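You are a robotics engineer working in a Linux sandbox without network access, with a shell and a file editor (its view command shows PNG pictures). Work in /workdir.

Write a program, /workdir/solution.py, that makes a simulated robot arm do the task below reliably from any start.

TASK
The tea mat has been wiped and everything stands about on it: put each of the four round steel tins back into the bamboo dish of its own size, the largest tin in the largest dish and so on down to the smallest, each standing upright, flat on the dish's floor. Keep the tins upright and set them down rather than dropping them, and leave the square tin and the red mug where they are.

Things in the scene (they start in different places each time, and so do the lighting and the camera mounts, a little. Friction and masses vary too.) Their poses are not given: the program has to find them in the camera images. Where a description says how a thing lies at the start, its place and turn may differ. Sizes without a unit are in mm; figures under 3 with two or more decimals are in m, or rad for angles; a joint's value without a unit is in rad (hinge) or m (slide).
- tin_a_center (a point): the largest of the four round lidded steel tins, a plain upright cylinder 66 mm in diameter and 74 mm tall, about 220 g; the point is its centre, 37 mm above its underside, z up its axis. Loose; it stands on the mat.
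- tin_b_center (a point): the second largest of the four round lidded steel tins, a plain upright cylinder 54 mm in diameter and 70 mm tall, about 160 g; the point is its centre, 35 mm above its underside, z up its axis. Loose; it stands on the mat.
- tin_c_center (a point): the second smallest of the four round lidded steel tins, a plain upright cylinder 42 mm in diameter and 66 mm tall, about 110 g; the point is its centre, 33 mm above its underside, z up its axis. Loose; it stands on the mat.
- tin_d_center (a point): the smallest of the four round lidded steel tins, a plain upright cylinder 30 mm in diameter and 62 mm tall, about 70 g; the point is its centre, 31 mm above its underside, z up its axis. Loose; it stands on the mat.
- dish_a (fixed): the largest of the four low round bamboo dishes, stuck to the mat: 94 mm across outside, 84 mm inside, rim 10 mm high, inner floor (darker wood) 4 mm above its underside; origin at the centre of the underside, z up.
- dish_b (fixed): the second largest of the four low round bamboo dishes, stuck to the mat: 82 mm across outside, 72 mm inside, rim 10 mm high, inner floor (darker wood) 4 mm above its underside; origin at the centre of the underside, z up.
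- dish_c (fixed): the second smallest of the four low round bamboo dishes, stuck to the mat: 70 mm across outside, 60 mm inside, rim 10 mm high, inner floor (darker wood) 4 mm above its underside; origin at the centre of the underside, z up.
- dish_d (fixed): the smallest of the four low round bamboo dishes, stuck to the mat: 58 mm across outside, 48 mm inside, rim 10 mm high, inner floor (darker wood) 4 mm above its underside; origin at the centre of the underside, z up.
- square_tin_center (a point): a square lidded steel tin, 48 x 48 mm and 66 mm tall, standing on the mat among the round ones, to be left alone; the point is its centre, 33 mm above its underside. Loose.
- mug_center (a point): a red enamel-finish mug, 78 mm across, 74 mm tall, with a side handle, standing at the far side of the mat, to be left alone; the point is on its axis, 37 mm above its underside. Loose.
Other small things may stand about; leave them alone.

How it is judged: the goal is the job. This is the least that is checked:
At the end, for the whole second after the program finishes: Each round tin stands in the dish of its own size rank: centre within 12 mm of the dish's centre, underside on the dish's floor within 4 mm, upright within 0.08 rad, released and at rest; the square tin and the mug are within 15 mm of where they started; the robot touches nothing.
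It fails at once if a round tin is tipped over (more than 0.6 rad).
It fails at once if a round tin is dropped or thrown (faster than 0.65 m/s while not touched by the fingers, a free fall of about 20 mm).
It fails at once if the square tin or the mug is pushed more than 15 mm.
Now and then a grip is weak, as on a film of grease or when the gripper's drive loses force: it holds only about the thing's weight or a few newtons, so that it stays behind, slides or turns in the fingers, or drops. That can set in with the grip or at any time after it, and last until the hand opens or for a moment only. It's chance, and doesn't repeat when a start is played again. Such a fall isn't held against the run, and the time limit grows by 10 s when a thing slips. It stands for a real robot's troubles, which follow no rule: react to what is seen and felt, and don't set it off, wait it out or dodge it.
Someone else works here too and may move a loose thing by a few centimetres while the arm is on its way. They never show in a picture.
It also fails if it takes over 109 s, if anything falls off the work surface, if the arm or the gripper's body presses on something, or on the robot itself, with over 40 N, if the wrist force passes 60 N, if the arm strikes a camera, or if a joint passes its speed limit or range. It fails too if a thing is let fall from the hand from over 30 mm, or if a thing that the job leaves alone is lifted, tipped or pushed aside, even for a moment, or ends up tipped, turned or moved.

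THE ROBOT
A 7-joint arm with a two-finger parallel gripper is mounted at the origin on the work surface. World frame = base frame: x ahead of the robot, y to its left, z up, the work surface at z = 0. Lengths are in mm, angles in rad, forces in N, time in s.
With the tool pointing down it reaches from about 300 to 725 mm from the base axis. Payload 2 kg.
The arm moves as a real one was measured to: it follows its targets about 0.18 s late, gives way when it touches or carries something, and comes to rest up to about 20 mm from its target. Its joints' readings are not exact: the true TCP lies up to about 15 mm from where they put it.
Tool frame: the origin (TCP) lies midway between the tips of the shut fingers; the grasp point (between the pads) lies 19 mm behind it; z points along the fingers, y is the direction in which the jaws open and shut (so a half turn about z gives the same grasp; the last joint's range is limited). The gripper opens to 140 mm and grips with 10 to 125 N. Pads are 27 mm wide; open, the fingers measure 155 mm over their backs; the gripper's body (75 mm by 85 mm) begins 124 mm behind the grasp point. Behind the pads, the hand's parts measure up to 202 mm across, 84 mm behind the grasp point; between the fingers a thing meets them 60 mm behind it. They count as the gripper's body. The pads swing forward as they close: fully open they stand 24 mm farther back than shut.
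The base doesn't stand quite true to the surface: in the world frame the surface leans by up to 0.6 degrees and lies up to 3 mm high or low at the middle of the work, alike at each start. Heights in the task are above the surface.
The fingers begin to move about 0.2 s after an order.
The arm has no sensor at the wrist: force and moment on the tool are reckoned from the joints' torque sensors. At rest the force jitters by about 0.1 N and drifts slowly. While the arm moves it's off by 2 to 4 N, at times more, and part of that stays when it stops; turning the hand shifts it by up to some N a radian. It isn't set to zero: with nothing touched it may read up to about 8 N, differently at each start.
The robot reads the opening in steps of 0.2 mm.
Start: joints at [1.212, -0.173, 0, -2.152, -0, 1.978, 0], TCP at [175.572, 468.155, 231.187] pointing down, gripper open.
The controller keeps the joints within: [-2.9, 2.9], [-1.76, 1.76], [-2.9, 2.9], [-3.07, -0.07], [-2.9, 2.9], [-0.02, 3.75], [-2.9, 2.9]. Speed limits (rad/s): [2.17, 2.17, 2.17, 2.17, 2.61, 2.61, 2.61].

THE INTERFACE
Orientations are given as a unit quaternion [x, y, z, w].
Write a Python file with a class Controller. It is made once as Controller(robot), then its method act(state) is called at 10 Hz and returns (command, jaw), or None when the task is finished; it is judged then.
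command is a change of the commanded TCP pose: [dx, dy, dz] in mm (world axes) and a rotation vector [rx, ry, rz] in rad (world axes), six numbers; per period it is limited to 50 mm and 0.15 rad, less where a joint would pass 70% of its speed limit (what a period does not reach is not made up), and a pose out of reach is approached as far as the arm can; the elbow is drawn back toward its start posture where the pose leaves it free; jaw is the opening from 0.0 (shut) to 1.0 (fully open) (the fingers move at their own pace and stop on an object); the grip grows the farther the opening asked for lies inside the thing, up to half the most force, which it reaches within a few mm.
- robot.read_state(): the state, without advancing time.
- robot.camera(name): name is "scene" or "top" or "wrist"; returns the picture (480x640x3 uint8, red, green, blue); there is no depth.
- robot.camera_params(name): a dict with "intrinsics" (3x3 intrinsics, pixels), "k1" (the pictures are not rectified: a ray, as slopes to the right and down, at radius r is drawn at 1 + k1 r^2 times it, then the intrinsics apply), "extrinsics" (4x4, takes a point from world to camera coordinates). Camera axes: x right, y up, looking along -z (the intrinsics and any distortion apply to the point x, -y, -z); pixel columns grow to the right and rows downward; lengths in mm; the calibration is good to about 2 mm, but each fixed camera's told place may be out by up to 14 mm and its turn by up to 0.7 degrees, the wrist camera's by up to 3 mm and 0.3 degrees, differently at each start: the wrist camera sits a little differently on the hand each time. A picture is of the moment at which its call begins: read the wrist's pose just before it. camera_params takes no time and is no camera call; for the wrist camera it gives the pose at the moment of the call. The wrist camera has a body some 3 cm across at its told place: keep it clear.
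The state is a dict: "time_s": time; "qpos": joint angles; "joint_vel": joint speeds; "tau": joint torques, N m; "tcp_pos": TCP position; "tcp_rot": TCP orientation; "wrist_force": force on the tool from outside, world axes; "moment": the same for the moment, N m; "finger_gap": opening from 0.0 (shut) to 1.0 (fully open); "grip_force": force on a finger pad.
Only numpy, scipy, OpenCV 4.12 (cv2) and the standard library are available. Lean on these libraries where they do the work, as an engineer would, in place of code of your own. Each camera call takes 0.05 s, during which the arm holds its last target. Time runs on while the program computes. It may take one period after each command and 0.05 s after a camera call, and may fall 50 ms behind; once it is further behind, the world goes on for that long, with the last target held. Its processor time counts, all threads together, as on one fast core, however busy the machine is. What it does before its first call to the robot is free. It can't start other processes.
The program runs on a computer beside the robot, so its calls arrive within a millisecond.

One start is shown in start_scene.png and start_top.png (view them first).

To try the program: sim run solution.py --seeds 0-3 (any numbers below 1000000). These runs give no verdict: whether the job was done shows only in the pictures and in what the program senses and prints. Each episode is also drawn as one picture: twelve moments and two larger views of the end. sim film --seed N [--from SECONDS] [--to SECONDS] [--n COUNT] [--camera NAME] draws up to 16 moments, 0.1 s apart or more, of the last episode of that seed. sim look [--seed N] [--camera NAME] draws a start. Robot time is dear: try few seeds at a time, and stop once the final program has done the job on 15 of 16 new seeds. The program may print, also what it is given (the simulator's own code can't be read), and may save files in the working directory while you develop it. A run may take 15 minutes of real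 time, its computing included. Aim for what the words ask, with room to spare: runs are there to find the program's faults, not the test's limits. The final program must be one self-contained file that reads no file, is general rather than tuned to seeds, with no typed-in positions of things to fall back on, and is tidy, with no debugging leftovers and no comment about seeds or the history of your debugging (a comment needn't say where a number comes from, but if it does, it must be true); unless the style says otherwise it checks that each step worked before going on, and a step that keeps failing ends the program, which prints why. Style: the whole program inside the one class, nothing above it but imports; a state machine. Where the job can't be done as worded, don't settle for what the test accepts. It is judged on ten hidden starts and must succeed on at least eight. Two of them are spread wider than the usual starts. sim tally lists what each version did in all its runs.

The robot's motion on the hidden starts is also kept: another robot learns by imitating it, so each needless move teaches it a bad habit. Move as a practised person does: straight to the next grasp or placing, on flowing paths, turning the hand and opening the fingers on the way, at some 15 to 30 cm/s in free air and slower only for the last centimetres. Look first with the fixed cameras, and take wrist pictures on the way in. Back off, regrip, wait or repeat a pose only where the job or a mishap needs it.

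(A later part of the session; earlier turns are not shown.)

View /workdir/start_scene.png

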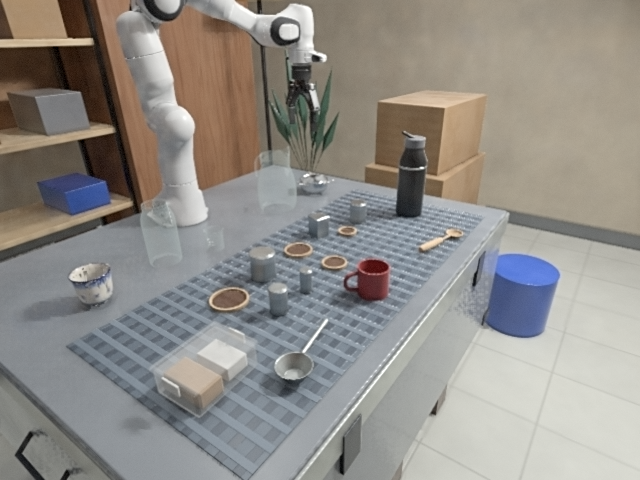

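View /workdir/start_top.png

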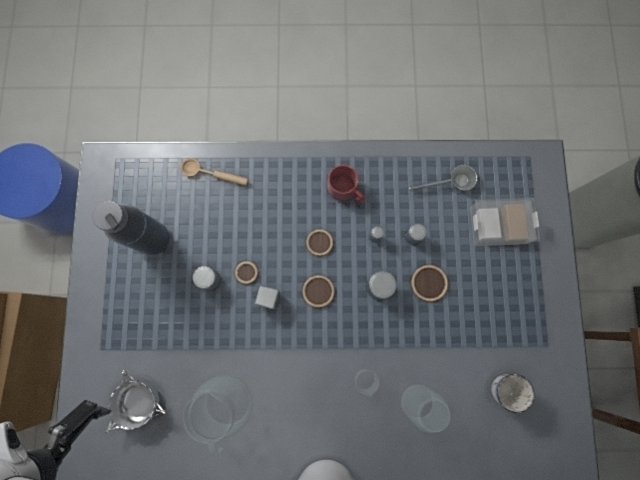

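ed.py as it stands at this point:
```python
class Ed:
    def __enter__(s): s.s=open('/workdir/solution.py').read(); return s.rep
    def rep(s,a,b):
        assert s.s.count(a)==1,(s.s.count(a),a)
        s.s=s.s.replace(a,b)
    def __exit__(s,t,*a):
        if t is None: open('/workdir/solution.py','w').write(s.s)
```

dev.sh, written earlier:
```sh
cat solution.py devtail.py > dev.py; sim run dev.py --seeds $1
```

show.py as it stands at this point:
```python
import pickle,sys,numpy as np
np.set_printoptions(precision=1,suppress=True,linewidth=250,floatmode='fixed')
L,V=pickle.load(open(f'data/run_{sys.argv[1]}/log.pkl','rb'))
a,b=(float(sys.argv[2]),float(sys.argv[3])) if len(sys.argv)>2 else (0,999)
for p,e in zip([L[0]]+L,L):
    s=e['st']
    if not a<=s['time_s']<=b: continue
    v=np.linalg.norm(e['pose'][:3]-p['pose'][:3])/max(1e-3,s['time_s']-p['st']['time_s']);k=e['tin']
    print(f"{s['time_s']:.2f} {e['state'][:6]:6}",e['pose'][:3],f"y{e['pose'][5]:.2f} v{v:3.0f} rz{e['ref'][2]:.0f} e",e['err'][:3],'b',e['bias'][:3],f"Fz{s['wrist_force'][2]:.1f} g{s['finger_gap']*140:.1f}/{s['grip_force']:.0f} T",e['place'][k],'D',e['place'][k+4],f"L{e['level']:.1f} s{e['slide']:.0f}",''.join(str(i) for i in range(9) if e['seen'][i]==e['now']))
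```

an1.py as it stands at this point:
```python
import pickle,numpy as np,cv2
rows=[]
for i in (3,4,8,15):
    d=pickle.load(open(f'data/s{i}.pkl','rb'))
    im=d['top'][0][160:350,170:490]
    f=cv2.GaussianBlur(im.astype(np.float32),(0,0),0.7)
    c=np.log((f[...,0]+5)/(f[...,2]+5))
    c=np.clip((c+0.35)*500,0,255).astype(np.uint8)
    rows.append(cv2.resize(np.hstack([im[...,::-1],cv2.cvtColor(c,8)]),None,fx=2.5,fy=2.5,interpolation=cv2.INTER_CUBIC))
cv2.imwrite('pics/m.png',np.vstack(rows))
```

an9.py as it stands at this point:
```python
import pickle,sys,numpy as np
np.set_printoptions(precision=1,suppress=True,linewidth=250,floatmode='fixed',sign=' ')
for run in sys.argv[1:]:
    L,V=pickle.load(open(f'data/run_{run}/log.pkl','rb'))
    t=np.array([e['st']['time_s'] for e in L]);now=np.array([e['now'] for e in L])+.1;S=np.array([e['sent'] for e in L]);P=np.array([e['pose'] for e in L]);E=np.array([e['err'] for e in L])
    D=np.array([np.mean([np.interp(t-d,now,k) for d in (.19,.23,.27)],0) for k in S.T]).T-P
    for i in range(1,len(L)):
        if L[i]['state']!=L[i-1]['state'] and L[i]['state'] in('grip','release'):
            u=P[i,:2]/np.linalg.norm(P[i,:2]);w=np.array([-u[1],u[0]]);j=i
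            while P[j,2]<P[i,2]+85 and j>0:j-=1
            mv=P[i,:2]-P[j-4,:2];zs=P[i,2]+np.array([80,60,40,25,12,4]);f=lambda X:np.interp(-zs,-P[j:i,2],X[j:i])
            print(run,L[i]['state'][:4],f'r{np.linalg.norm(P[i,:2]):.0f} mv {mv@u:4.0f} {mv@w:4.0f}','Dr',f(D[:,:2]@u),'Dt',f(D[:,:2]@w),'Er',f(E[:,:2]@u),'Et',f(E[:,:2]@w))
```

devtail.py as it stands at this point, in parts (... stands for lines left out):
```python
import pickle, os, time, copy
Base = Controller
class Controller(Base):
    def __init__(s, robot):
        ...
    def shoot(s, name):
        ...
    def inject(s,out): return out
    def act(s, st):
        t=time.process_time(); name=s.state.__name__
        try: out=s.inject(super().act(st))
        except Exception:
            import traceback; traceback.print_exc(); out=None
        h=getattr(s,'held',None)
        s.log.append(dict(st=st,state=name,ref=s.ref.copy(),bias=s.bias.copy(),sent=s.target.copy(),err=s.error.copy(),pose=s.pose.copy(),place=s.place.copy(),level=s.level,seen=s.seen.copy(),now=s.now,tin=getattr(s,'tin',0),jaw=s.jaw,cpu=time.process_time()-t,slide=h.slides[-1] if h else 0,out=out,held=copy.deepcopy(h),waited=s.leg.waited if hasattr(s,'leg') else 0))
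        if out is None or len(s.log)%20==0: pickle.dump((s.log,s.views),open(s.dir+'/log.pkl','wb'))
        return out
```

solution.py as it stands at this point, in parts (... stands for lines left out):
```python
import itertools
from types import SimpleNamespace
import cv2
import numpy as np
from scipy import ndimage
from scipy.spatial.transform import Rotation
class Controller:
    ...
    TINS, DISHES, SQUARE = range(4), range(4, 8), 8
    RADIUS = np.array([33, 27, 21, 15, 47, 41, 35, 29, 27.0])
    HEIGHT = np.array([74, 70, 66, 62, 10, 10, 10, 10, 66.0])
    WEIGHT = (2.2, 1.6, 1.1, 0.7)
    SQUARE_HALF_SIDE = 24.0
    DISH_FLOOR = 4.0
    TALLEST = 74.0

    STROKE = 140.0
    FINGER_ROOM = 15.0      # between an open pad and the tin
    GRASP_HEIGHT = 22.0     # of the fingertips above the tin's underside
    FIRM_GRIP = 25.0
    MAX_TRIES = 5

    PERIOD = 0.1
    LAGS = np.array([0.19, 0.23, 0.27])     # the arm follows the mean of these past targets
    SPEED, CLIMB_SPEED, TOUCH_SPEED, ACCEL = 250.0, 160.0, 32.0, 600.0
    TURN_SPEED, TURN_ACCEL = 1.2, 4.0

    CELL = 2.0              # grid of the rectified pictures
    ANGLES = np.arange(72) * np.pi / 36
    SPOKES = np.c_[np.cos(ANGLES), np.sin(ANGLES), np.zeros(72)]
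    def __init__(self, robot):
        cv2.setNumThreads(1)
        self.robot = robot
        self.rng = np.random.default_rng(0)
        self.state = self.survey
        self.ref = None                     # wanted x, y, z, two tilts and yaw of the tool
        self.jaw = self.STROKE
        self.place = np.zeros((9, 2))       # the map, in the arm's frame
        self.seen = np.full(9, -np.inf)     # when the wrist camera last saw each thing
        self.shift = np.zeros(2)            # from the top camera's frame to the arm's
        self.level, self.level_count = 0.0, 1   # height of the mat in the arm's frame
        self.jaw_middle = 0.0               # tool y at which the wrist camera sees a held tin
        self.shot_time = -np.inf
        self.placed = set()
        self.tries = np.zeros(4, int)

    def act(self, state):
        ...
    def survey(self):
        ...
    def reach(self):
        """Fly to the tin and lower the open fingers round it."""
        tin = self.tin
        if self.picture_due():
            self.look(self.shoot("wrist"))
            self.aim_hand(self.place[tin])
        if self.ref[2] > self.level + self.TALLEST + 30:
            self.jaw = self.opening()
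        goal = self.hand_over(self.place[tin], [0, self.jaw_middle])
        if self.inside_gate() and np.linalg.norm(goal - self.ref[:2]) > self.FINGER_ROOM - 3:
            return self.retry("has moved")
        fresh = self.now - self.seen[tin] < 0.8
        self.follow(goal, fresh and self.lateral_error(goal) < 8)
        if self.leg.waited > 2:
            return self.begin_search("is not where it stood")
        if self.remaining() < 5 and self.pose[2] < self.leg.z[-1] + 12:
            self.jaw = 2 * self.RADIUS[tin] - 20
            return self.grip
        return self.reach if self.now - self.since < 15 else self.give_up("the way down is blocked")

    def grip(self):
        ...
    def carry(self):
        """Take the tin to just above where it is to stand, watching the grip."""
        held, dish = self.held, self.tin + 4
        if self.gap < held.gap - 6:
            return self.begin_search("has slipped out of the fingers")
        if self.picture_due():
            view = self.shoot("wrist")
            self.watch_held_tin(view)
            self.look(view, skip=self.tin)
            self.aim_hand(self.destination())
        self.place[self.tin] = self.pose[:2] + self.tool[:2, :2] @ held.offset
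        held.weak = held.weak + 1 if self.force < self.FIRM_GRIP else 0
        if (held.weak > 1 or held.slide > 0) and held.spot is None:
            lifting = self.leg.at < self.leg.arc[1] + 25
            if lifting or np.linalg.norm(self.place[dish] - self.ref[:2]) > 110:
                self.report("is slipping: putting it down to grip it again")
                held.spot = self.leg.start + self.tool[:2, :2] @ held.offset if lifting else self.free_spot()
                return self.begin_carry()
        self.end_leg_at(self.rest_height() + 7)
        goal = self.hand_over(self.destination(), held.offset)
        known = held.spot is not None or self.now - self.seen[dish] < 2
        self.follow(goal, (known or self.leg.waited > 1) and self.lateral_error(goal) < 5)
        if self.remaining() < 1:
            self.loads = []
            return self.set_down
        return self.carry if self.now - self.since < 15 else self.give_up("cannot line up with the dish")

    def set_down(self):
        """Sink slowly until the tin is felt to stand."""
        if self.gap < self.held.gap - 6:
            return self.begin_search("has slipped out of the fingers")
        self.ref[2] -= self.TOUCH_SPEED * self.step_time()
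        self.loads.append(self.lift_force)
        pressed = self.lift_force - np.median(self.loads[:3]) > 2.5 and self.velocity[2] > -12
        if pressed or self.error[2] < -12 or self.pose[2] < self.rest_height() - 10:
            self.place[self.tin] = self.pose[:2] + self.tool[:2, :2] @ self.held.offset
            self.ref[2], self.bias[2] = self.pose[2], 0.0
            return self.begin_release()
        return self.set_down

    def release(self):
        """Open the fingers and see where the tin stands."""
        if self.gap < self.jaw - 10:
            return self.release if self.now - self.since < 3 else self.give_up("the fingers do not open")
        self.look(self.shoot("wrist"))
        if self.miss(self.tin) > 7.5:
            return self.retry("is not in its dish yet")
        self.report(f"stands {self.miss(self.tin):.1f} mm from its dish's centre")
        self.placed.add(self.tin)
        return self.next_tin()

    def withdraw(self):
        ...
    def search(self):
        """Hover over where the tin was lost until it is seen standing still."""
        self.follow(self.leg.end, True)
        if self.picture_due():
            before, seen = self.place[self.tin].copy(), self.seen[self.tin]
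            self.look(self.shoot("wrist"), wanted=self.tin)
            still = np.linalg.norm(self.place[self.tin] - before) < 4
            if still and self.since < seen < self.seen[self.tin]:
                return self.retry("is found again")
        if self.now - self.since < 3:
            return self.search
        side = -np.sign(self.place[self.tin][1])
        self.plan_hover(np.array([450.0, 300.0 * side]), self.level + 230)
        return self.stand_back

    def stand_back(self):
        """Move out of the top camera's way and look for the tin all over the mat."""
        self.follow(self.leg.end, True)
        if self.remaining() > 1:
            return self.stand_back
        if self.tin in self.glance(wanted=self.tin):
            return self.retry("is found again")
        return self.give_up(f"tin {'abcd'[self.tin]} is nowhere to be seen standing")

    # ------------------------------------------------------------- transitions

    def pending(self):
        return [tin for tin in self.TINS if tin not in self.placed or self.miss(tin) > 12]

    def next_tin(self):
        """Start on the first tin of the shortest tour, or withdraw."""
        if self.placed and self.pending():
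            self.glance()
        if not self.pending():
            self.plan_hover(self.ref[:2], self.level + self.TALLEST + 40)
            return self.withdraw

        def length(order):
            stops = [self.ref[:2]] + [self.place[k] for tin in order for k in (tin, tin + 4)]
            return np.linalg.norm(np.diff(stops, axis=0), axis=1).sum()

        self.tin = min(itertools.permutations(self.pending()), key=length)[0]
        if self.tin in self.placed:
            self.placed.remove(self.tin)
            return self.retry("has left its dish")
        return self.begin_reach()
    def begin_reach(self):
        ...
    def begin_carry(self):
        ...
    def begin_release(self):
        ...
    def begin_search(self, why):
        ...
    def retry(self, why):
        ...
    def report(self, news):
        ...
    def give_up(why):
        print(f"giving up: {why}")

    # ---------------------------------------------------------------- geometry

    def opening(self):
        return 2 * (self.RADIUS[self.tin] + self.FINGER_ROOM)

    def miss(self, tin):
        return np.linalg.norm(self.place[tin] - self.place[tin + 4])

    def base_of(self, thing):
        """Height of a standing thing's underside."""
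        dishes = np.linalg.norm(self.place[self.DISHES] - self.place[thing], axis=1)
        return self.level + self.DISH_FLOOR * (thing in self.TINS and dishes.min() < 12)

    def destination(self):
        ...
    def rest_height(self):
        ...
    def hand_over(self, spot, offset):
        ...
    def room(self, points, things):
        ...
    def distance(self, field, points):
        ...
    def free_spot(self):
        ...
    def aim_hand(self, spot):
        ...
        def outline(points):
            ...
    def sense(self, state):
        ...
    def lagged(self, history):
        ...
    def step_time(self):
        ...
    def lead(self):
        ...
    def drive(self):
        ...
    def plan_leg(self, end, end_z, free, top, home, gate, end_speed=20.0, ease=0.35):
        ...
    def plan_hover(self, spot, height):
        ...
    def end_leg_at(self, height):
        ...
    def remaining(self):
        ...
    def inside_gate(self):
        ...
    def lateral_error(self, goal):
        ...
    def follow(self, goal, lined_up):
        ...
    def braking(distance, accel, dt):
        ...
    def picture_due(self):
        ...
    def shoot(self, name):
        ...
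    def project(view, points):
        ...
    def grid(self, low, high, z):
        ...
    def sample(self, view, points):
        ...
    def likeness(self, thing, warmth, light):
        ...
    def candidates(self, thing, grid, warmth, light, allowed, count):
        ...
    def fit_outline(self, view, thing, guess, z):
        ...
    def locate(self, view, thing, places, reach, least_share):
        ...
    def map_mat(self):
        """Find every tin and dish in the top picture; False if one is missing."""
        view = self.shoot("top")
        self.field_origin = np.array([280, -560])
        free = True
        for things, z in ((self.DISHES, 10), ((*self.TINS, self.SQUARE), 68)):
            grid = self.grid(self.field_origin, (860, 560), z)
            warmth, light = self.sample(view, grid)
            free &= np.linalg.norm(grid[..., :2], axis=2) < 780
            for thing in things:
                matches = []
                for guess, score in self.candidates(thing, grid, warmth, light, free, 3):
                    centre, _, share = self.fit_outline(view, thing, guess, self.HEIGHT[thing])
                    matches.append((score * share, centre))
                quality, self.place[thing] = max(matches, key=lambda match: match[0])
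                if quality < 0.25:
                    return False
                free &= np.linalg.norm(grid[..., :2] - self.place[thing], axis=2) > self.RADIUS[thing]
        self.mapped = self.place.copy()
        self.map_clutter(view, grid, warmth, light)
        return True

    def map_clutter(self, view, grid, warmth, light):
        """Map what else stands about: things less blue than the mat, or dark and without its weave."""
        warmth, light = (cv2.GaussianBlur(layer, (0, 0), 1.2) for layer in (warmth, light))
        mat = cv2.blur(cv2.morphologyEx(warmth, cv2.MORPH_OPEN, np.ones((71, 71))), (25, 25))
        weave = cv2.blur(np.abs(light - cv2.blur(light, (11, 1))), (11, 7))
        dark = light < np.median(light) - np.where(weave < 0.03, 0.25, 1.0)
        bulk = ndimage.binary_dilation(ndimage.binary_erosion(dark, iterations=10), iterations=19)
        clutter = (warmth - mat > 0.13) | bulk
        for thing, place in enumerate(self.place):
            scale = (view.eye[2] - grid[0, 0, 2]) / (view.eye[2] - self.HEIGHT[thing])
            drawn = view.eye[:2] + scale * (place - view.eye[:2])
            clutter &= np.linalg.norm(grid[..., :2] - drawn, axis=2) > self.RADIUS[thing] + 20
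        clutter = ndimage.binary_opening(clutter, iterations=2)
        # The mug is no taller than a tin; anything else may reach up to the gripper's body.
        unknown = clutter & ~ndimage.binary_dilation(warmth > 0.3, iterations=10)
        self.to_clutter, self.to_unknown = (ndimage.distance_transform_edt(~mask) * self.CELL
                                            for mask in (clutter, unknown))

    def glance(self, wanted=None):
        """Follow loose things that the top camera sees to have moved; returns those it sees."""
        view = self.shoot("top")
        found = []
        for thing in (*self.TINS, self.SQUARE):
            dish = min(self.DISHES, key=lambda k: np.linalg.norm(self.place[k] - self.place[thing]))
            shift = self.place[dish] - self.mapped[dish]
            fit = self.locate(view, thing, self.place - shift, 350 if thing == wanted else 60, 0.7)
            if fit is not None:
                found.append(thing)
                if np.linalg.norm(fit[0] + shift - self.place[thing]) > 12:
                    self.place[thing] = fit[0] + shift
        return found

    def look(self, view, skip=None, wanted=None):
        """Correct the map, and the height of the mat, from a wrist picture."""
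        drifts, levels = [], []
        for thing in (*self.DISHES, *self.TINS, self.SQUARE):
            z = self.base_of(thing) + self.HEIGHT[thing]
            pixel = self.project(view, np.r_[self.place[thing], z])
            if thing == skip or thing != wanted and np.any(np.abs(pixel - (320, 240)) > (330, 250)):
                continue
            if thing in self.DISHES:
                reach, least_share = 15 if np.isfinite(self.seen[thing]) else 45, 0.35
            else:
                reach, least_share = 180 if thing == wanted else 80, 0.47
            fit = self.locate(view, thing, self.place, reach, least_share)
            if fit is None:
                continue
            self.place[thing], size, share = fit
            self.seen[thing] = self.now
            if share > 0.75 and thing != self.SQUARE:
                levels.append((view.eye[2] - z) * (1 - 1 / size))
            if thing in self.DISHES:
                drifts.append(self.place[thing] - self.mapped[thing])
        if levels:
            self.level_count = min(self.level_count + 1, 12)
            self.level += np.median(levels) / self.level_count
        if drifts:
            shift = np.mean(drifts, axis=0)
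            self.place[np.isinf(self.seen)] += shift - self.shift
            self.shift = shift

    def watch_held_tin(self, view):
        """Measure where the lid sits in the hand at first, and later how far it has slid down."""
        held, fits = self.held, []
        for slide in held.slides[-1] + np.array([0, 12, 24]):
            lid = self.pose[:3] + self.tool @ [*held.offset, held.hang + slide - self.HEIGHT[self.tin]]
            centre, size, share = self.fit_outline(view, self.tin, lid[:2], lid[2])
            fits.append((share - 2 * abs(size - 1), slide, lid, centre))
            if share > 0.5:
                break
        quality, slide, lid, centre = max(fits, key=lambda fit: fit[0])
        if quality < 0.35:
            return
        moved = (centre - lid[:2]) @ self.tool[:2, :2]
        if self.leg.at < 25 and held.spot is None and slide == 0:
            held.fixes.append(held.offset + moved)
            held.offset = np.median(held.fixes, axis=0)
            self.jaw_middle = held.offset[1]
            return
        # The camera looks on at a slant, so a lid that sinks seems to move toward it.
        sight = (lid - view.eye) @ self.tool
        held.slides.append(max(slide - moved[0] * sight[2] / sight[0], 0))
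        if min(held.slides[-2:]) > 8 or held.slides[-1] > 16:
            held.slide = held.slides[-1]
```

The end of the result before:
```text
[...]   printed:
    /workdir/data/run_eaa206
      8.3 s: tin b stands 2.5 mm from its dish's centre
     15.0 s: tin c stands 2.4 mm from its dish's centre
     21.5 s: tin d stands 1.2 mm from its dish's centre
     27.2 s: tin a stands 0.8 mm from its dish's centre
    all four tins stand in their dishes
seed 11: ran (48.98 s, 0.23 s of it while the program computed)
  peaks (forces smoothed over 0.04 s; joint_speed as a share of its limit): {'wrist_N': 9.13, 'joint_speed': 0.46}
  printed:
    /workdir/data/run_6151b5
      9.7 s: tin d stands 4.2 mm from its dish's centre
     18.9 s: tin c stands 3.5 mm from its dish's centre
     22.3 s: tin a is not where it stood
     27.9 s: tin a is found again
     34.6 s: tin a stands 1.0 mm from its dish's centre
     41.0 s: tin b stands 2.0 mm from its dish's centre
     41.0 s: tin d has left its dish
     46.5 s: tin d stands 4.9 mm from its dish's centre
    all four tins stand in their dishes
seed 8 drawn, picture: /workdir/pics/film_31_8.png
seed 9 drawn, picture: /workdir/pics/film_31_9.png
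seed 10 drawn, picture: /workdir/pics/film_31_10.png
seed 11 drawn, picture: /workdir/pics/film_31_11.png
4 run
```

```bash
cd /workdir; python3 show.py 6151b5 19.5 23 | cut -c1-220; python3 show.py a5b38e 1.5 4; cat > mont.py <<'E'
import pickle,sys,numpy as np,cv2
from types import SimpleNamespace as N
from solution import Controller
c=Controller(None)
L,V=pickle.load(open(f'data/run_{sys.argv[1]}/log.pkl','rb'));ims=[];t=np.array([e['now'] for e in L])
for a in sys.argv[2:]:
    name='top' if a[0]=='t' else 'wrist';T=float(a.lstrip('t'))
    v=min((v for v in V if v['name']==name),key=lambda v:abs(v['t']-T));e=L[np.abs(t-v['t']).argmin()]
    im=np.load(v['image'])[...,::-1].copy();w=N(**v)
    for k in range(9):
        for q in c.project(w,np.r_[e['place'][k],e['level']+c.HEIGHT[k]]+c.SPOKES[::3]*c.RADIUS[k]):
            if abs(q).max()<2000:cv2.circle(im,(int(q[0]),int(q[1])),1,(0,255,0) if e['seen'][k]==e['now'] else (0,0,255))
    cv2.putText(im,f"{v['t']:.2f} {v['state']} z={v['pose'][2]:.0f}",(5,20),0,.7,(0,255,255),2);ims.append(im)
while len(ims)%3:ims.append(im*0)
cv2.imwrite('pics/m.png',np.vstack([np.hstack(ims[k:k+3]) for k in range(0,len(ims),3)]))
E
python3 - <<'E'
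import pickle,numpy as np
np.set_printoptions(precision=1,suppress=True)
L,V=pickle.load(open('/workdir/data/run_6151b5/log.pkl','rb'))
for p,e in zip(L,L[1:]):
    for k in range(9):
        if np.linalg.norm(p['place'][k]-e['place'][k])>6 and not(k==e['tin'] and e['state'] in('carry',)): print(round(e['now'],2),e['state'],k,p['place'][k],e['place'][k],e['seen'][k]==e['now'])
E
python3 mont.py 6151b5 2.5 9.7 20.5 22 23.5 25 t27.9 t41 41
```

View /workdir/pics/m.png

```text
19.53 reach  [427.6 169.6  57.7] y2.35 v132 rz104 e [-1.1  2.2  7.1] b [ 0.5 -1.6  4.1] Fz-2.2 g72.0/0 T [454.9 143.1] D [580.6  46.2] L3.9 s2 
19.63 reach  [426.8 168.3  73.1] y2.35 v155 rz113 e [-0.1  3.4  5.6] b [ 0.3 -1.0  4.8] Fz-3.1 g72.0/0 T [454.9 143.1] D [580.6  46.2] L3.9 s2 2368
19.78 reach  [427.9 166.2  95.9] y2.34 v153 rz114 e [-0.5  4.7  0.5] b [-0.2  0.4  4.3] Fz-1.3 g72.0/0 T [454.9 143.1] D [580.6  46.2] L3.9 s2 
19.88 reach  [429.8 164.2 106.0] y2.28 v105 rz110 e [-0.0  4.3 -1.2] b [-0.4  1.0  4.0] Fz-2.1 g72.0/0 T [454.9 143.1] D [580.6  46.2] L3.9 s2 23568
20.03 reach  [435.0 160.8 114.1] y2.14 v 68 rz101 e [ 1.2  1.2 -1.4] b [-0.1  0.6  3.7] Fz-1.5 g81.9/0 T [454.9 143.1] D [580.6  46.2] L3.9 s2 
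20.13 reach  [439.1 156.6 115.5] y2.04 v 61 rz94 e [ 2.8 -0.4 -2.2] b [0.3 0.2 3.4] Fz-2.3 g95.9/0 T [454.9 143.1] D [580.6  46.2] L3.9 s2 23568
20.28 reach  [444.9 146.3 110.6] y1.88 v 85 rz94 e [ 6.2  0.6 -2.7] b [0.7 0.1 2.7] Fz-1.2 g95.9/0 T [454.9 143.1] D [580.6  46.2] L3.9 s2 
20.38 reach  [446.5 141.3 104.5] y1.80 v 80 rz94 e [ 7.6  2.5 -3.8] b [1.0 0.4 2.1] Fz-1.2 g95.9/0 T [454.9 143.1] D [579.0  42.7] L3.3 s2 234568
20.53 reach  [447.7 139.1  96.6] y1.74 v 56 rz94 e [ 7.1  4.0 -2.3] b [1.7 1.4 1.7] Fz-1.0 g95.9/0 T [454.9 143.1] D [579.0  42.7] L3.3 s2 
20.63 reach  [448.4 139.4  94.4] y1.72 v 23 rz94 e [ 6.5  3.7 -0.5] b [2.9 2.1 1.8] Fz-0.9 g95.9/0 T [454.9 143.1] D [580.3  43.3] L3.0 s2 23468
20.78 reach  [449.6 139.8  94.2] y1.72 v  9 rz94 e [ 5.2  3.2 -0.3] b [4.4 2.9 1.8] Fz-0.7 g95.9/0 T [454.9 143.1] D [580.3  43.3] L3.0 s2 
20.88 reach  [450.4 140.1  94.8] y1.71 v 10 rz94 e [ 4.5  2.9 -0.9] b [5.0 3.4 1.6] Fz-1.0 g95.9/0 T [454.9 143.1] D [580.5  43.3] L2.8 s2 23468
21.03 reach  [451.9 140.6  95.5] y1.71 v 12 rz94 e [ 3.0  2.4 -1.6] b [5.5 3.9 1.1] Fz-0.9 g95.9/0 T [454.9 143.1] D [580.5  43.3] L2.8 s2 
21.13 reach  [452.7 140.8  95.6] y1.71 v  9 rz94 e [ 2.2  2.3 -1.7] b [5.8 4.3 0.9] Fz-0.9 g95.9/0 T [454.9 143.1] D [580.7  43.4] L2.7 s2 234568
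21.28 reach  [453.7 141.0  95.2] y1.71 v  7 rz94 e [ 1.2  2.1 -1.2] b [6.0 4.9 0.7] Fz-0.5 g95.9/0 T [454.9 143.1] D [580.7  43.4] L2.7 s2 
21.38 reach  [454.0 141.1  94.7] y1.71 v  6 rz94 e [ 0.8  2.0 -0.8] b [6.1 5.2 0.6] Fz-0.6 g95.9/0 T [454.9 143.1] D [580.6  43.4] L2.5 s2 234568
21.53 reach  [454.5 141.2  94.3] y1.71 v  5 rz94 e [ 0.3  1.8 -0.4] b [6.1 5.7 0.6] Fz-0.5 g95.9/0 T [454.9 143.1] D [580.6  43.4] L2.5 s2 
21.63 reach  [454.7 141.4  94.2] y1.71 v  3 rz94 e [ 0.1  1.7 -0.2] b [6.1 6.0 0.5] Fz-0.7 g95.9/0 T [454.9 143.1] D [580.6  43.7] L2.3 s2 234568
21.78 reach  [454.9 142.0  94.1] y1.71 v  4 rz94 e [ 0.0  1.1 -0.2] b [6.1 6.2 0.5] Fz-0.8 g95.9/0 T [454.9 143.1] D [580.6  43.7] L2.3 s2 
21.88 reach  [454.9 142.3  94.1] y1.71 v  4 rz94 e [-0.0  0.7 -0.2] b [6.1 6.3 0.5] Fz-0.8 g95.9/0 T [454.9 143.1] D [580.6  43.6] L2.1 s2 234568
22.03 reach  [454.9 142.7  94.1] y1.71 v  3 rz94 e [-0.1  0.3 -0.2] b [6.1 6.3 0.4] Fz-0.8 g95.9/0 T [454.9 143.1] D [580.6  43.6] L2.1 s2 
22.13 reach  [455.0 142.9  94.2] y1.71 v  1 rz94 e [-0.1  0.2 -0.2] b [6.1 6.4 0.4] Fz-0.9 g95.9/0 T [454.9 143.1] D [580.6  43.5] L2.0 s2 234568
22.28 reach  [455.1 143.0  94.2] y1.71 v  1 rz94 e [-0.2  0.1 -0.2] b [6.0 6.4 0.3] Fz-1.0 g95.9/0 T [454.9 143.1] D [580.6  43.5] L2.0 s2 
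22.38 search [455.1 143.0  94.2] y1.71 v  1 rz100 e [-0.2  0.1 -0.2] b [5.9 6.4 0.3] Fz-1.0 g95.9/0 T [454.9 143.1] D [580.7  43.6] L1.9 s2 234568
22.53 search [455.2 143.1  94.2] y1.71 v  1 rz112 e [-0.3 -0.0 -0.2] b [5.9 6.4 0.3] Fz-1.0 g95.9/0 T [454.9 143.1] D [580.7  43.6] L1.9 s2 
22.63 search [455.6 143.3  94.5] y1.71 v  6 rz128 e [-0.7 -0.2  0.5] b [5.7 6.3 0.4] Fz-1.5 g95.9/0 T [454.9 143.1] D [580.9  43.6] L1.7 s2 234568
22.78 search [459.2 144.4  99.1] y1.71 v 40 rz140 e [-4.3 -1.3  3.7] b [4.9 6.1 1.5] Fz-2.1 g95.9/0 T [454.9 143.1] D [580.9  43.6] L1.7 s2 
22.88 search [459.9 144.4 106.3] y1.71 v 72 rz148 e [-5.0 -1.4  7.6] b [4.6 6.1 2.9] Fz-2.9 g95.9/0 T [454.9 143.1] D [581.3  43.4] L1.7 s2 234568
1.53 reach  [329.6 346.8 229.0] y1.20 v248 rz229 e [-2.6 -1.1  0.2] b [ 0.8 -2.5  2.4] Fz2.2 g95.9/0 T [525.0 186.6] D [656.4 178.1] L0.0 s0 
1.63 reach  [345.6 330.9 228.5] y1.24 v225 rz229 e [ 0.9 -0.9  0.7] b [ 1.0 -2.9  2.6] Fz1.9 g95.9/0 T [535.2 182.8] D [656.4 178.1] L0.0 s0 08
1.78 reach  [371.9 304.8 229.1] y1.35 v247 rz226 e [3.8 1.7 0.1] b [ 1.0 -3.2  2.5] Fz2.4 g95.9/0 T [535.2 182.8] D [656.4 178.1] L0.0 s0 
1.88 reach  [389.3 290.5 230.3] y1.42 v226 rz218 e [ 7.1 -0.1 -1.2] b [ 1.6 -4.2  2.2] Fz1.9 g95.9/0 T [535.0 183.9] D [656.4 178.1] L0.0 s0 08
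2.03 reach  [420.6 266.9 230.1] y1.50 v262 rz210 e [10.1 -1.6 -1.9] b [ 2.4 -6.4  1.8] Fz2.4 g95.9/0 T [535.0 183.9] D [656.4 178.1] L0.0 s0 
2.13 reach  [440.3 252.2 227.1] y1.52 v248 rz193 e [ 9.1 -1.5 -1.9] b [ 2.6 -7.2  1.5] Fz3.5 g95.9/0 T [533.5 185.0] D [665.1 173.0] L5.7 s0 0468
2.28 reach  [470.8 228.0 217.0] y1.54 v268 rz180 e [ 4.1  3.2 -0.4] b [ 1.5 -5.8  1.6] Fz1.8 g95.9/0 T [533.5 185.0] D [665.1 173.0] L5.7 s0 
2.38 reach  [485.6 216.4 207.3] y1.54 v212 rz159 e [3.5 3.6 0.5] b [ 1.2 -5.5  1.7] Fz3.1 g95.9/0 T [530.8 186.1] D [665.1 174.1] L8.0 s0 0468
2.53 reach  [502.1 202.2 187.8] y1.55 v195 rz143 e [3.8 4.5 3.0] b [ 0.9 -5.0  2.6] Fz3.7 g95.9/0 T [530.8 186.1] D [665.1 174.1] L8.0 s0 
2.63 reach  [509.6 196.5 175.1] y1.55 v159 rz120 e [4.6 3.6 2.3] b [ 0.8 -4.8  2.9] Fz2.9 g95.9/0 T [539.3 200.2] D [662.2 175.7] L8.1 s0 046
2.78 reach  [519.3 189.7 154.4] y1.55 v159 rz104 e [2.4 3.7 1.0] b [ 0.5 -4.0  2.9] Fz3.3 g95.9/0 T [539.3 200.2] D [662.2 175.7] L8.1 s0 
2.88 reach  [525.2 190.5 141.0] y1.55 v147 rz80 e [ 2.0  2.1 -0.9] b [ 0.5 -3.9  2.6] Fz3.1 g95.9/0 T [539.2 201.9] D [661.4 177.4] L8.1 s0 046
3.03 reach  [531.2 195.5 116.4] y1.56 v173 rz64 e [6.3 5.1 0.1] b [ 0.4 -3.0  2.7] Fz2.4 g95.9/0 T [539.2 201.9] D [661.4 177.4] L8.1 s0 
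3.13 reach  [533.6 198.6 100.6] y1.56 v162 rz43 e [ 5.3  2.2 -0.1] b [ 0.6 -3.3  2.7] Fz3.7 g95.9/0 T [538.4 203.2] D [660.6 178.8] L7.1 s0 046
3.28 reach  [534.7 200.7  75.4] y1.56 v169 rz35 e [4.5 1.1 1.1] b [ 0.8 -3.6  3.1] Fz2.5 g95.9/0 T [538.4 203.2] D [660.6 178.8] L7.1 s0 
3.38 reach  [534.9 201.1  60.9] y1.56 v146 rz26 e [4.2 1.0 0.2] b [ 0.9 -3.6  3.1] Fz3.4 g95.9/0 T [538.2 204.6] D [658.8 180.9] L6.5 s0 046
3.53 reach  [534.2 200.7  42.0] y1.56 v126 rz23 e [ 4.2  2.4 -0.3] b [ 0.8 -3.1  2.9] Fz2.1 g95.9/0 T [538.2 204.6] D [658.8 180.9] L6.5 s0 
3.63 reach  [534.4 200.6  34.5] y1.56 v 75 rz22 e [ 4.0  2.8 -0.6] b [ 1.0 -2.7  2.8] Fz2.1 g95.9/0 T [538.3 205.8] D [658.4 181.6] L6.0 s0 046
3.78 reach  [534.8 201.8  27.8] y1.56 v 46 rz22 e [ 3.4  2.7 -1.9] b [ 1.5 -2.2  2.2] Fz2.3 g95.9/0 T [538.3 205.8] D [658.4 181.6] L6.0 s0 
3.88 grip   [534.9 202.8  26.0] y1.56 v 20 rz22 e [ 3.4  2.0 -2.9] b [ 1.5 -2.2  2.2] Fz2.4 g95.9/0 T [538.3 205.8] D [658.4 181.6] L6.0 s0 
3.98 grip   [534.9 204.2  25.5] y1.56 v 15 rz22 e [ 3.4  1.4 -3.2] b [ 1.5 -2.2  2.2] Fz2.4 g95.9/0 T [538.3 205.8] D [658.4 181.6] L6.0 s0 
1.43 reach 0 [471.8 -46.7] [498.3 -53.8] False
1.43 reach 1 [551.9 -96.5] [ 578.5 -103.7] False
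1.43 reach 2 [ 479.7 -281.6] [ 506.2 -288.8] False
1.43 reach 3 [ 410.2 -171.3] [ 436.8 -178.4] False
1.43 reach 4 [559.8  47.9] [586.3  40.7] False
1.43 reach 5 [618.6 156.4] [645.1 149.3] False
1.43 reach 6 [405.7 174.2] [432.2 167. ] True
1.43 reach 7 [516.4 145. ] [543.  137.9] False
1.43 reach 8 [401.1  78.3] [427.7  71.2] False
1.93 reach 0 [501.5 -55.1] [492.6 -56.8] False
1.93 reach 1 [ 581.6 -104.9] [ 572.8 -106.6] False
1.93 reach 2 [ 509.4 -290. ] [ 500.5 -291.7] False
1.93 reach 3 [ 440.  -179.6] [ 431.1 -181.4] False
1.93 reach 4 [589.5  39.5] [580.6  37.8] False
1.93 reach 5 [648.3 148. ] [639.4 146.3] False
1.93 reach 6 [435.4 165.8] [429.  164.9] True
1.93 reach 7 [546.1 136.6] [534.8 134.1] True
1.93 reach 8 [430.9  69.9] [420.5  71.7] True
2.43 reach 4 [580.6  33.9] [573.2  32.1] True
2.68 reach 0 [489.  -63.2] [482.9 -58.5] True
2.93 reach 1 [ 569.4 -117. ] [ 559.3 -111. ] True
2.93 reach 2 [ 497.2 -302.1] [ 496.3 -308.3] False
2.93 reach 3 [ 427.7 -191.8] [ 423.1 -180.1] True
2.93 reach 5 [636.1 135.9] [635.2 129.7] False
2.93 reach 7 [536.1 130.2] [533.1 118.3] True
3.18 reach 2 [ 496.3 -308.3] [ 485.4 -289.2] True
3.18 reach 4 [574.3  28.3] [571.9  20.9] True
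6.48 carry 1 [ 559.7 -113.1] [ 569.3 -101.4] True
6.73 carry 0 [485.1 -61.9] [489.9 -50.3] True
6.98 carry 5 [630.6 129.4] [642.7 151.7] False
6.98 carry 6 [426.1 152.7] [429.8 169.4] True
6.98 carry 8 [419.3  59.1] [422.2  76.2] True
9.78 release 0 [490.2 -48.4] [483.4 -73.6] False
9.78 release 1 [569.8 -99.8] [ 562.7 -122.4] False
9.78 release 2 [ 494.2 -284.7] [ 491.3 -307.1] False
11.03 reach 0 [483.4 -73.6] [489.3 -55.1] True
11.03 reach 4 [571.9  20.9] [579.5  37.6] True
11.28 reach 1 [ 562.7 -122.4] [ 568.9 -105.6] True
12.03 reach 2 [ 491.3 -307.1] [ 493.  -291.1] True
14.83 carry 1 [ 568.3 -107.3] [ 504.  -144.7] True
15.08 carry 0 [489.6 -54.8] [489.1 -87.4] True
15.33 carry 0 [489.1 -87.4] [479.3 -33.7] True
15.33 carry 1 [ 504.  -144.7] [ 568.6 -101.2] True
15.58 carry 0 [479.3 -33.7] [469.5  22.4] True
15.83 carry 0 [469.5  22.4] [462.1  85.3] True
16.08 carry 0 [462.1  85.3] [454.9 143.1] True
16.33 carry 6 [428.5 165.9] [427.5 172. ] True
18.93 release 3 [533.7 119.3] [530.2  94. ] False
19.68 reach 3 [530.2  94. ] [536.1 118.8] True
27.93 stand_back 0 [454.9 143.1] [493.2 -51.2] False
27.93 stand_back 3 [535.3 116.1] [530.   93.6] False
28.18 reach 1 [568.6 -99. ] [ 566.2 -110.3] True
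28.93 reach 4 [579.7  40.2] [577.9  33.9] True
29.43 reach 3 [530.   93.6] [535. 119.] True
29.43 reach 7 [533.1 118.3] [537.6 133.2] True
35.68 reach 3 [536.  123.9] [543.9 108. ] True
35.93 reach 1 [568.5 -99. ] [ 567.7 -106.3] True
35.93 reach 5 [641.3 149.4] [638.8 143. ] True
38.58 carry 5 [638.8 143. ] [640.7 152.2] True
39.08 carry 3 [543.9 108. ] [528.5 121.4] True
42.53 reach 3 [525. 119.] [533.2 120.1] True
44.68 carry 0 [579.2  42.5] [562.5  53.2] True
46.18 set_down 3 [533.2 141.8] [539.9 143. ] False
46.58 release 0 [562.5  53.2] [579.2  42.3] False
```

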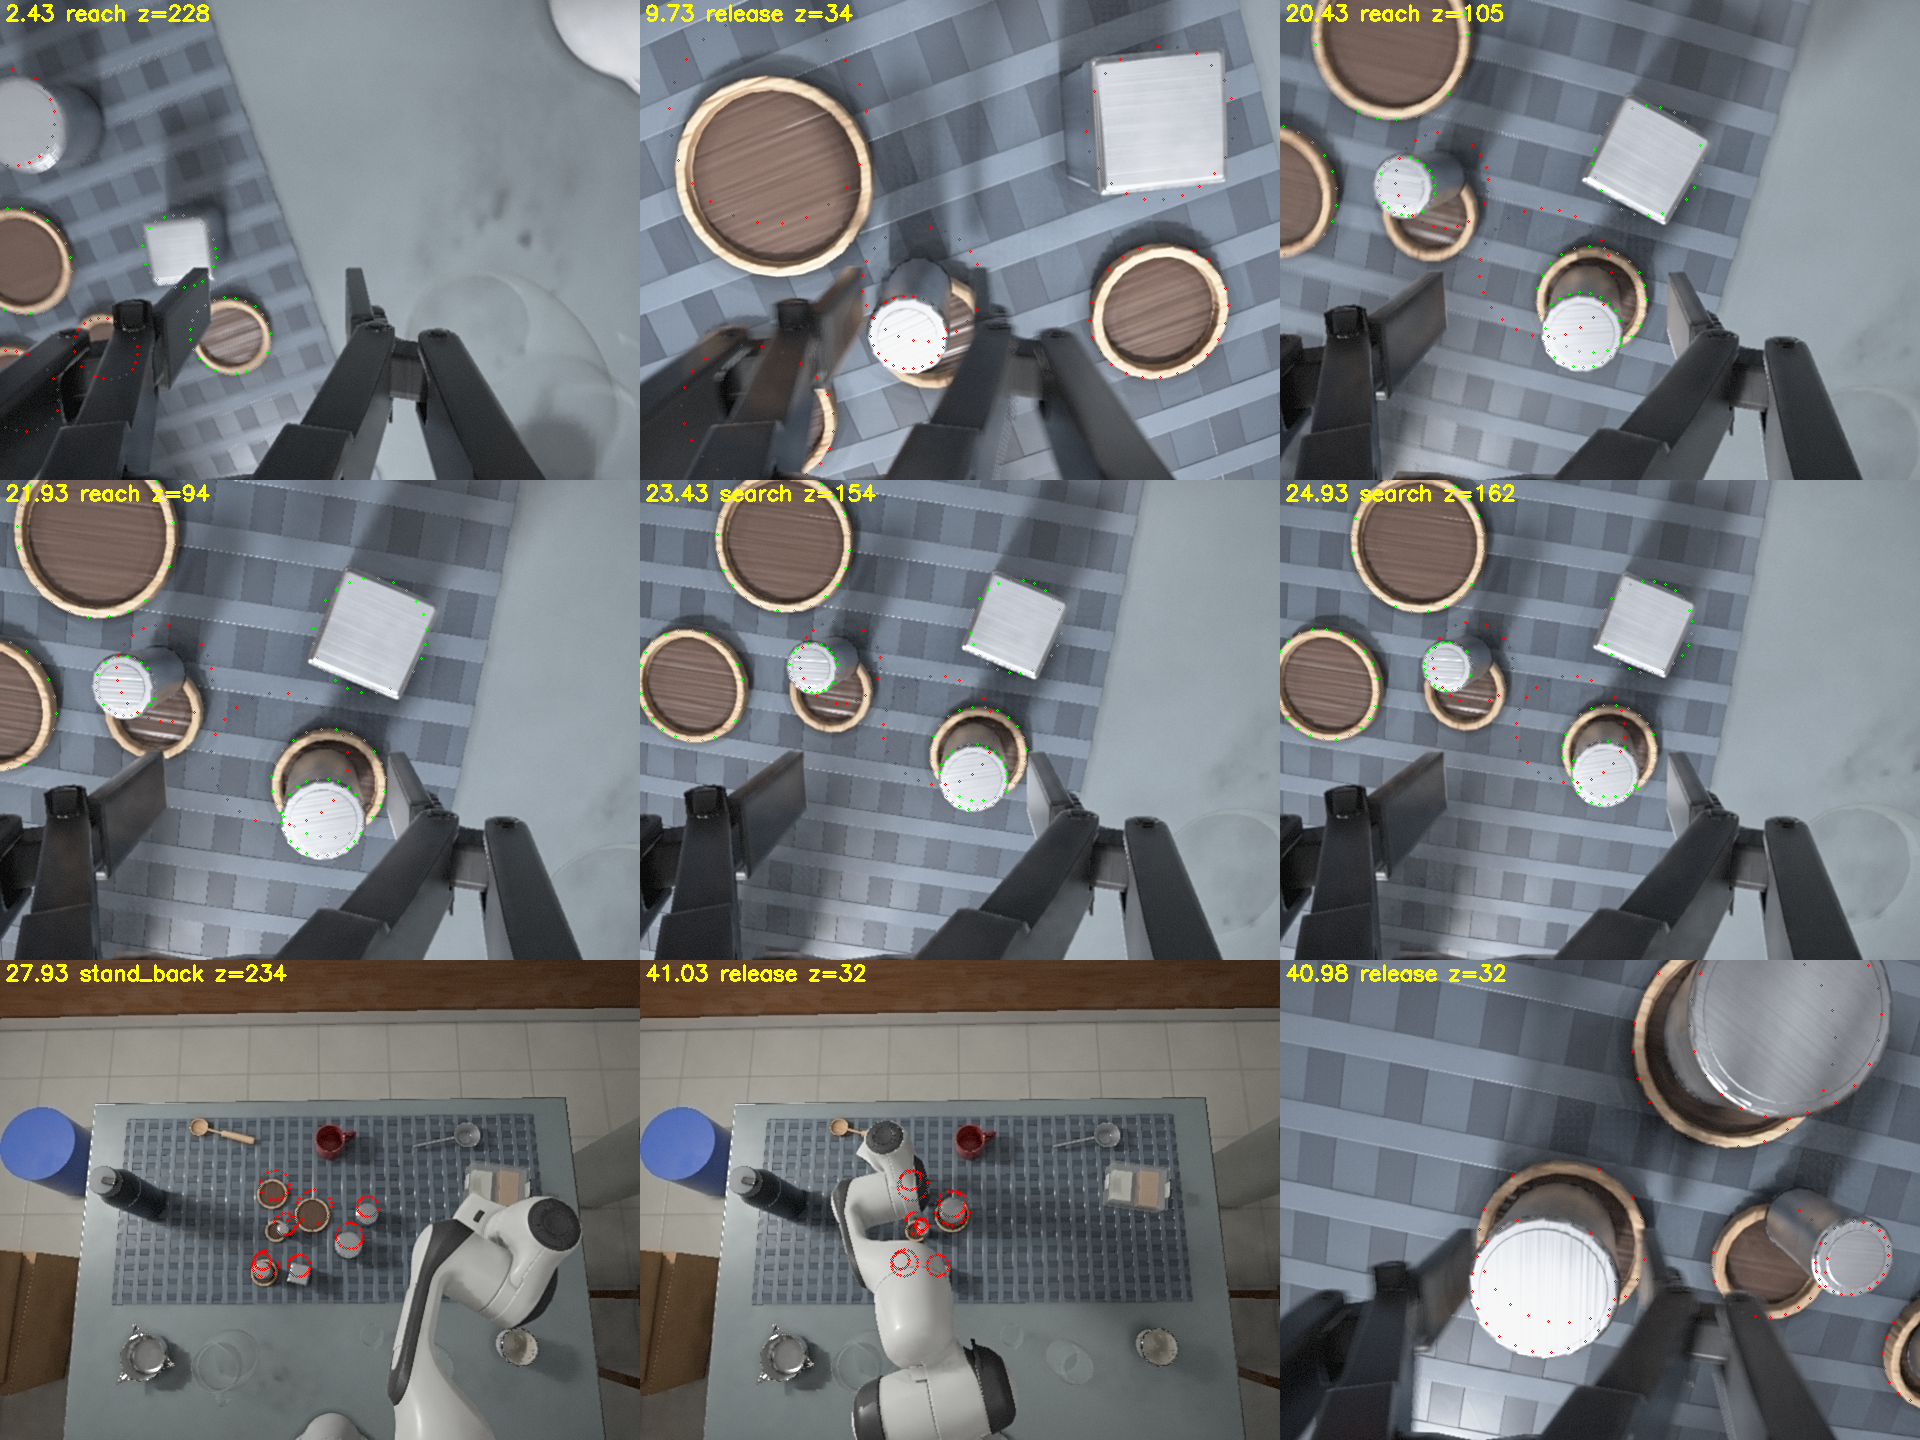

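```bash
cd /workdir; python3 - <<'E'
from ed import Ed
import re
e=Ed()
with e as rep:
    rep('''        self.place = np.zeros((9, 2))       # the map, in the arm's frame
        self.seen = np.full(9, -np.inf)     # when the wrist camera last saw each thing
        self.shift = np.zeros(2)            # from the top camera's frame to the arm's
''','''        self.map = np.zeros((9, 2))         # where things stand, in the top camera's frame
        self.shift = np.zeros(2)            # from there to the arm's frame, near the hand
        self.place = np.zeros((9, 2))       # where things stand, in the arm's frame
        self.seen = np.full(9, -np.inf)     # when the wrist camera last saw each thing
''')
    rep('''            self.watch_held_tin(view)
            self.look(view, skip=self.tin)
''','''            self.look(view, held_lid=self.watch_held_tin(view))
''')
    rep('''        self.place[self.tin] = self.pose[:2] + self.tool[:2, :2] @ held.offset
''','''        self.put(self.tin, self.pose[:2] + self.tool[:2, :2] @ held.offset)
''')
    rep('''            self.place[self.tin] = self.pose[:2] + self.tool[:2, :2] @ self.held.offset
''','''            self.put(self.tin, self.pose[:2] + self.tool[:2, :2] @ self.held.offset)
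''')
    rep('''        known = held.spot is not None or self.now - self.seen[dish] < 2
        self.follow(goal, (known or self.leg.waited > 1) and self.lateral_error(goal) < 5)
''','''        known = held.spot is not None or self.now - self.seen[dish] < self.FRESH + self.leg.waited * 2
        self.follow(goal, known and self.lateral_error(goal) < 5)
''')
    rep("self.now - self.seen[tin] < 0.8","self.now - self.seen[tin] < self.FRESH")
    rep("    MAX_TRIES = 5\n","    MAX_TRIES = 5\n    FRESH = 0.8             # how long a wrist sighting is trusted\n")
    rep('''        if self.miss(self.tin) > 7.5:
            return self.retry("is not in its dish yet")
        self.report(f"stands {self.miss(self.tin):.1f} mm from its dish's centre")
        self.placed.add(self.tin)
        return self.next_tin()
''','''        if self.seen[self.tin] < self.now:
            return self.begin_search("cannot be made out between the fingers")
        return self.judge_tin()
''')
    rep('''            if still and self.since < seen < self.seen[self.tin]:
                return self.retry("is found again")
''','''            if still and self.since < seen < self.seen[self.tin]:
                return self.judge_tin()
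''')
    rep('''            return self.retry("is found again")
''','''            return self.retry("is found again")
''')
    rep('''    def pending(self):
        return [tin for tin in self.TINS if tin not in self.placed or self.miss(tin) > 12]
''','''    def pending(self):
        return [tin for tin in self.TINS
                if tin not in self.placed or np.linalg.norm(self.map[tin] - self.map[tin + 4]) > 11]

    def judge_tin(self):
        """Go on if the tin just seen stands in its dish; else take it again."""
        tin, dish = self.tin, self.tin + 4
        offset = self.place[tin] - self.place[dish]
        if np.linalg.norm(offset) > 7.5 or self.now - self.seen[dish] > 3:
            return self.retry("is not in its dish yet")
        self.report(f"stands {np.linalg.norm(offset):.1f} mm from its dish's centre")
        self.map[tin] = self.map[dish] + offset
        self.placed.add(tin)
        return self.next_tin()
''')
    rep('''    def miss(self, tin):
        return np.linalg.norm(self.place[tin] - self.place[tin + 4])
''','''    def put(self, thing, place):
        self.place[thing], self.map[thing] = place, place - self.shift
''')
    rep("np.linalg.norm(self.place[self.DISHES] - self.place[thing], axis=1)","np.linalg.norm(self.map[self.DISHES] - self.map[thing], axis=1)")
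    rep("quality, self.place[thing] = max","quality, self.map[thing] = max")
    rep("- self.place[thing], axis=2) > self.RADIUS[thing]\n        self.mapped = self.place.copy()","- self.map[thing], axis=2) > self.RADIUS[thing]\n        self.place = self.map.copy()")
    rep("for thing, place in enumerate(self.place):","for thing, place in enumerate(self.map):")
    i=e.s.index("    def glance(");j=e.s.index("    def watch_held_tin")
    e.s=e.s[:i]+'''    def glance(self, wanted=None):
        """Follow loose things that the top camera sees to have moved; returns those it sees."""
        view = self.shoot("top")
        found = []
        for thing in (*self.TINS, self.SQUARE):
            fit = self.locate(view, thing, self.map, 350 if thing == wanted else 60, 0.7)
            if fit is not None:
                found.append(thing)
                if np.linalg.norm(fit[0] - self.map[thing]) > 5:
                    self.put(thing, fit[0] + self.shift)
        return found

    def look(self, view, held_lid=None, wanted=None):
        """Sight the things near the hand; correct the map, its shift and the mat's height."""
        places = self.place.copy()
        if held_lid is not None:
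            # Being nearer, the lid in the hand looks like a larger one standing behind it.
            sight = held_lid - view.eye
            places[self.tin] = view.eye[:2] + sight[:2] * (self.level + 68 - view.eye[2]) / sight[2]
        fixes, levels = {}, []
        for thing, place in enumerate(places):
            far = np.linalg.norm(place - self.pose[:2]) > 150
            if far and thing != wanted or thing == self.tin and held_lid is not None:
                continue
            if thing in self.DISHES:
                fit = self.locate(view, thing, places, 45, 0.35)
            else:
                fit = self.locate(view, thing, places, 180 if thing == wanted else 80, 0.45)
            if fit is None:
                continue
            centre, size, share = fit
            if thing in self.DISHES or share > 0.58 or np.linalg.norm(centre - place) < 14:
                fixes[thing] = centre
            if share > 0.75 and thing != self.SQUARE:
                levels.append((view.eye[2] - self.base_of(thing) - self.HEIGHT[thing]) * (1 - 1 / size))
        if levels:
            self.level_count = min(self.level_count + 1, 12)
            self.level += np.median(levels) / self.level_count

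        # Dishes cannot move; loose things tell the shift only if they seem not to have.
        shifts = {thing: centre - self.map[thing] for thing, centre in fixes.items()}
        tolerance = 12 if np.isfinite(self.seen).any() else 45
        steady = [shift for thing, shift in shifts.items()
                  if thing in self.DISHES or np.linalg.norm(shift - self.shift) < tolerance]
        if steady:
            self.shift = np.median(steady, axis=0)
        stale = self.now - self.seen > 2 * self.FRESH
        self.place[stale] = self.map[stale] + self.shift
        for thing, centre in fixes.items():
            self.place[thing], self.seen[thing] = centre, self.now
            if thing not in self.DISHES and np.linalg.norm(shifts[thing] - self.shift) > 12:
                self.put(thing, centre)

'''+e.s[j:]
    rep('''and later how far it has slid down."""
''','''and later how far it has slid down.

        Returns the lid's centre.
        """
''')
    rep('''        if quality < 0.35:
            return
''','''        if quality < 0.35:
            return fits[0][2]
''')
    rep('''            self.jaw_middle = held.offset[1]
            return
''','''            self.jaw_middle = held.offset[1]
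            return lid
''')
    e.s+="        return lid\n"
    rep('''        return self.reach if self.now''','''        return self.reach if self.now''')
E
sed -i 's/place=s.place.copy(),level=s.level,seen/map=s.map.copy(),shift=s.shift.copy(),place=s.place.copy(),level=s.level,seen/' devtail.py
cat > summ.py <<'E'
import pickle,sys,numpy as np,glob,os
np.set_printoptions(precision=1,suppress=True)
runs=sys.argv[1:]
if len(runs)==1 and len(runs[0])<3: runs=[d[-6:] for d in sorted(glob.glob('data/run_*'),key=os.path.getmtime)[-int(runs[0]):]]
for run in runs:
    L,V=pickle.load(open(f'data/run_{run}/log.pkl','rb'));out=[];print('==',run,'maxcpu',round(max(e['cpu'] for e in L[1:]),3),'q7',np.ptp([e['st']['qpos'][6] for e in L]).round(1),'maxslide',round(max(e['slide'] for e in L),1))
    for p,e in zip(L,L[1:]):
        for k in range(9):
            if np.linalg.norm(p['map'][k]-e['map'][k])>8 and not(k==e['tin'] and e['state'] in('carry',)): print('  moved',round(e['now'],2),e['state'],k,p['map'][k],e['map'][k])
        if p['state']!=e['state']:
            k=p['tin']
            if p['state'] in('reach','carry') and p['waited']>0: out.append(f"wait {p['state']} {p['waited']:.1f}")
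            if e['state']=='release' and p['state']=='set_down':
                h=p['held'];out.append(f"[pred {np.linalg.norm(p['place'][k]-p['place'][k+4]):.1f} dz {p['pose'][2]-p['level']-4-h.hang:.1f} hang {h.hang:.0f} off {h.offset} F {e['st']['wrist_force'][2]:.0f}]")
    print('  ',*out)
E
sh dev.sh 11-14; python3 summ.py 4
```

```text
seed 11: ran (32.79 s, 0.24 s of it while the program computed)
  peaks (forces smoothed over 0.04 s; joint_speed as a share of its limit): {'wrist_N': 9.78, 'joint_speed': 0.55}
  printed:
    /workdir/data/run_094459
      9.0 s: tin d stands 1.2 mm from its dish's centre
     14.9 s: tin a stands 2.1 mm from its dish's centre
     21.0 s: tin b stands 3.3 mm from its dish's centre
     30.4 s: tin c stands 3.0 mm from its dish's centre
    all four tins stand in their dishes
seed 12: ran (27.5 s, 0.3 s of it while the program computed)
  peaks (forces smoothed over 0.04 s; joint_speed as a share of its limit): {'wrist_N': 11.0, 'joint_speed': 0.47}
  printed:
    /workdir/data/run_06034d
      6.9 s: tin d stands 2.9 mm from its dish's centre
     12.4 s: tin c stands 2.1 mm from its dish's centre
     18.8 s: tin b stands 3.1 mm from its dish's centre
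     25.2 s: tin a stands 2.1 mm from its dish's centre
    all four tins stand in their dishes
seed 13: ran (33.34 s, 0.29 s of it while the program computed)
  peaks (forces smoothed over 0.04 s; joint_speed as a share of its limit): {'wrist_N': 11.61, 'joint_speed': 0.42}; upsets: ['tin_a was moved 32 mm at 2.2 s']
  printed:
    /workdir/data/run_feebb0
      6.9 s: tin d stands 0.9 mm from its dish's centre
     10.2 s: tin c is slipping: putting it down to grip it again
     11.7 s: tin c is not in its dish yet
     17.6 s: tin c stands 1.6 mm from its dish's centre
     24.7 s: tin a stands 0.7 mm from its dish's centre
     31.0 s: tin b stands 2.8 mm from its dish's centre
    all four tins stand in their dishes
seed 14: ran (32.21 s, 0.21 s of it while the program computed)
  peaks (forces smoothed over 0.04 s; joint_speed as a share of its limit): {'wrist_N': 12.0, 'joint_speed': 0.49}
  printed:
    /workdir/data/run_f97249
      8.1 s: tin d stands 0.9 mm from its dish's centre
     11.2 s: tin a is slipping: putting it down to grip it again
     12.5 s: tin a is not in its dish yet
     17.3 s: tin a stands 1.4 mm from its dish's centre
     23.7 s: tin b stands 3.4 mm from its dish's centre
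     29.9 s: tin c stands 1.9 mm from its dish's centre
    all four tins stand in their dishes
seed 11 drawn, picture: /workdir/pics/film_35_11.png
seed 12 drawn, picture: /workdir/pics/film_35_12.png
seed 13 drawn, picture: /workdir/pics/film_35_13.png
seed 14 drawn, picture: /workdir/pics/film_35_14.png
4 run
== 06034d maxcpu 0.177 q7 1.5 maxslide 6.8
   [pred 1.0 dz -3.6 hang 20 off [-2.2  0. ] F 6] [pred 1.0 dz 0.5 hang 25 off [0.8 1.2] F 5] wait carry 0.2 [pred 1.4 dz 1.1 hang 27 off [1.2 2.3] F 4] wait carry 0.1 [pred 0.8 dz 2.3 hang 26 off [2.6 0.2] F 4]
== f97249 maxcpu 0.165 q7 1.5 maxslide 23.1
   [pred 1.0 dz -6.7 hang 33 off [0.7 2.2] F 6] [pred 242.1 dz 18.2 hang 25 off [2.  1.2] F 0] wait reach 0.1 wait carry 0.1 [pred 0.4 dz -3.5 hang 26 off [4.1 1.3] F 5] wait carry 0.4 [pred 2.9 dz 1.4 hang 27 off [1.  0.5] F 5] wait carry 0.1 [pred 0.9 dz 1.7 hang 27 off [-1.4  0.7] F 6]
== feebb0 maxcpu 0.173 q7 1.9 maxslide 23.4
  moved 6.94 release 0 [573.2 124. ] [555.2  96.8]
  moved 11.39 set_down 2 [565.7 332.9] [558.3 328.7]
   wait carry 0.2 [pred 0.8 dz -4.1 hang 25 off [ 1.4 -0.2] F 7] wait carry 0.1 [pred 541.3 dz 9.1 hang 27 off [ 0.2 -0.1] F 3] [pred 1.2 dz -5.0 hang 25 off [0.6 0.1] F 8] [pred 0.7 dz -1.7 hang 27 off [-0.4  0.2] F 6] [pred 0.7 dz -3.0 hang 28 off [-0.3 -0.2] F 6]
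== 094459 maxcpu 0.199 q7 2.2 maxslide 0.7
   [pred 1.7 dz -1.2 hang 23 off [ 2.8 -0.5] F 4] [pred 1.6 dz -0.3 hang 24 off [0.2 0.3] F 5] [pred 2.6 dz 1.2 hang 28 off [1.1 0.3] F 3] wait carry 0.7 [pred 1.2 dz -1.4 hang 26 off [-1.1  0.8] F 5]
```

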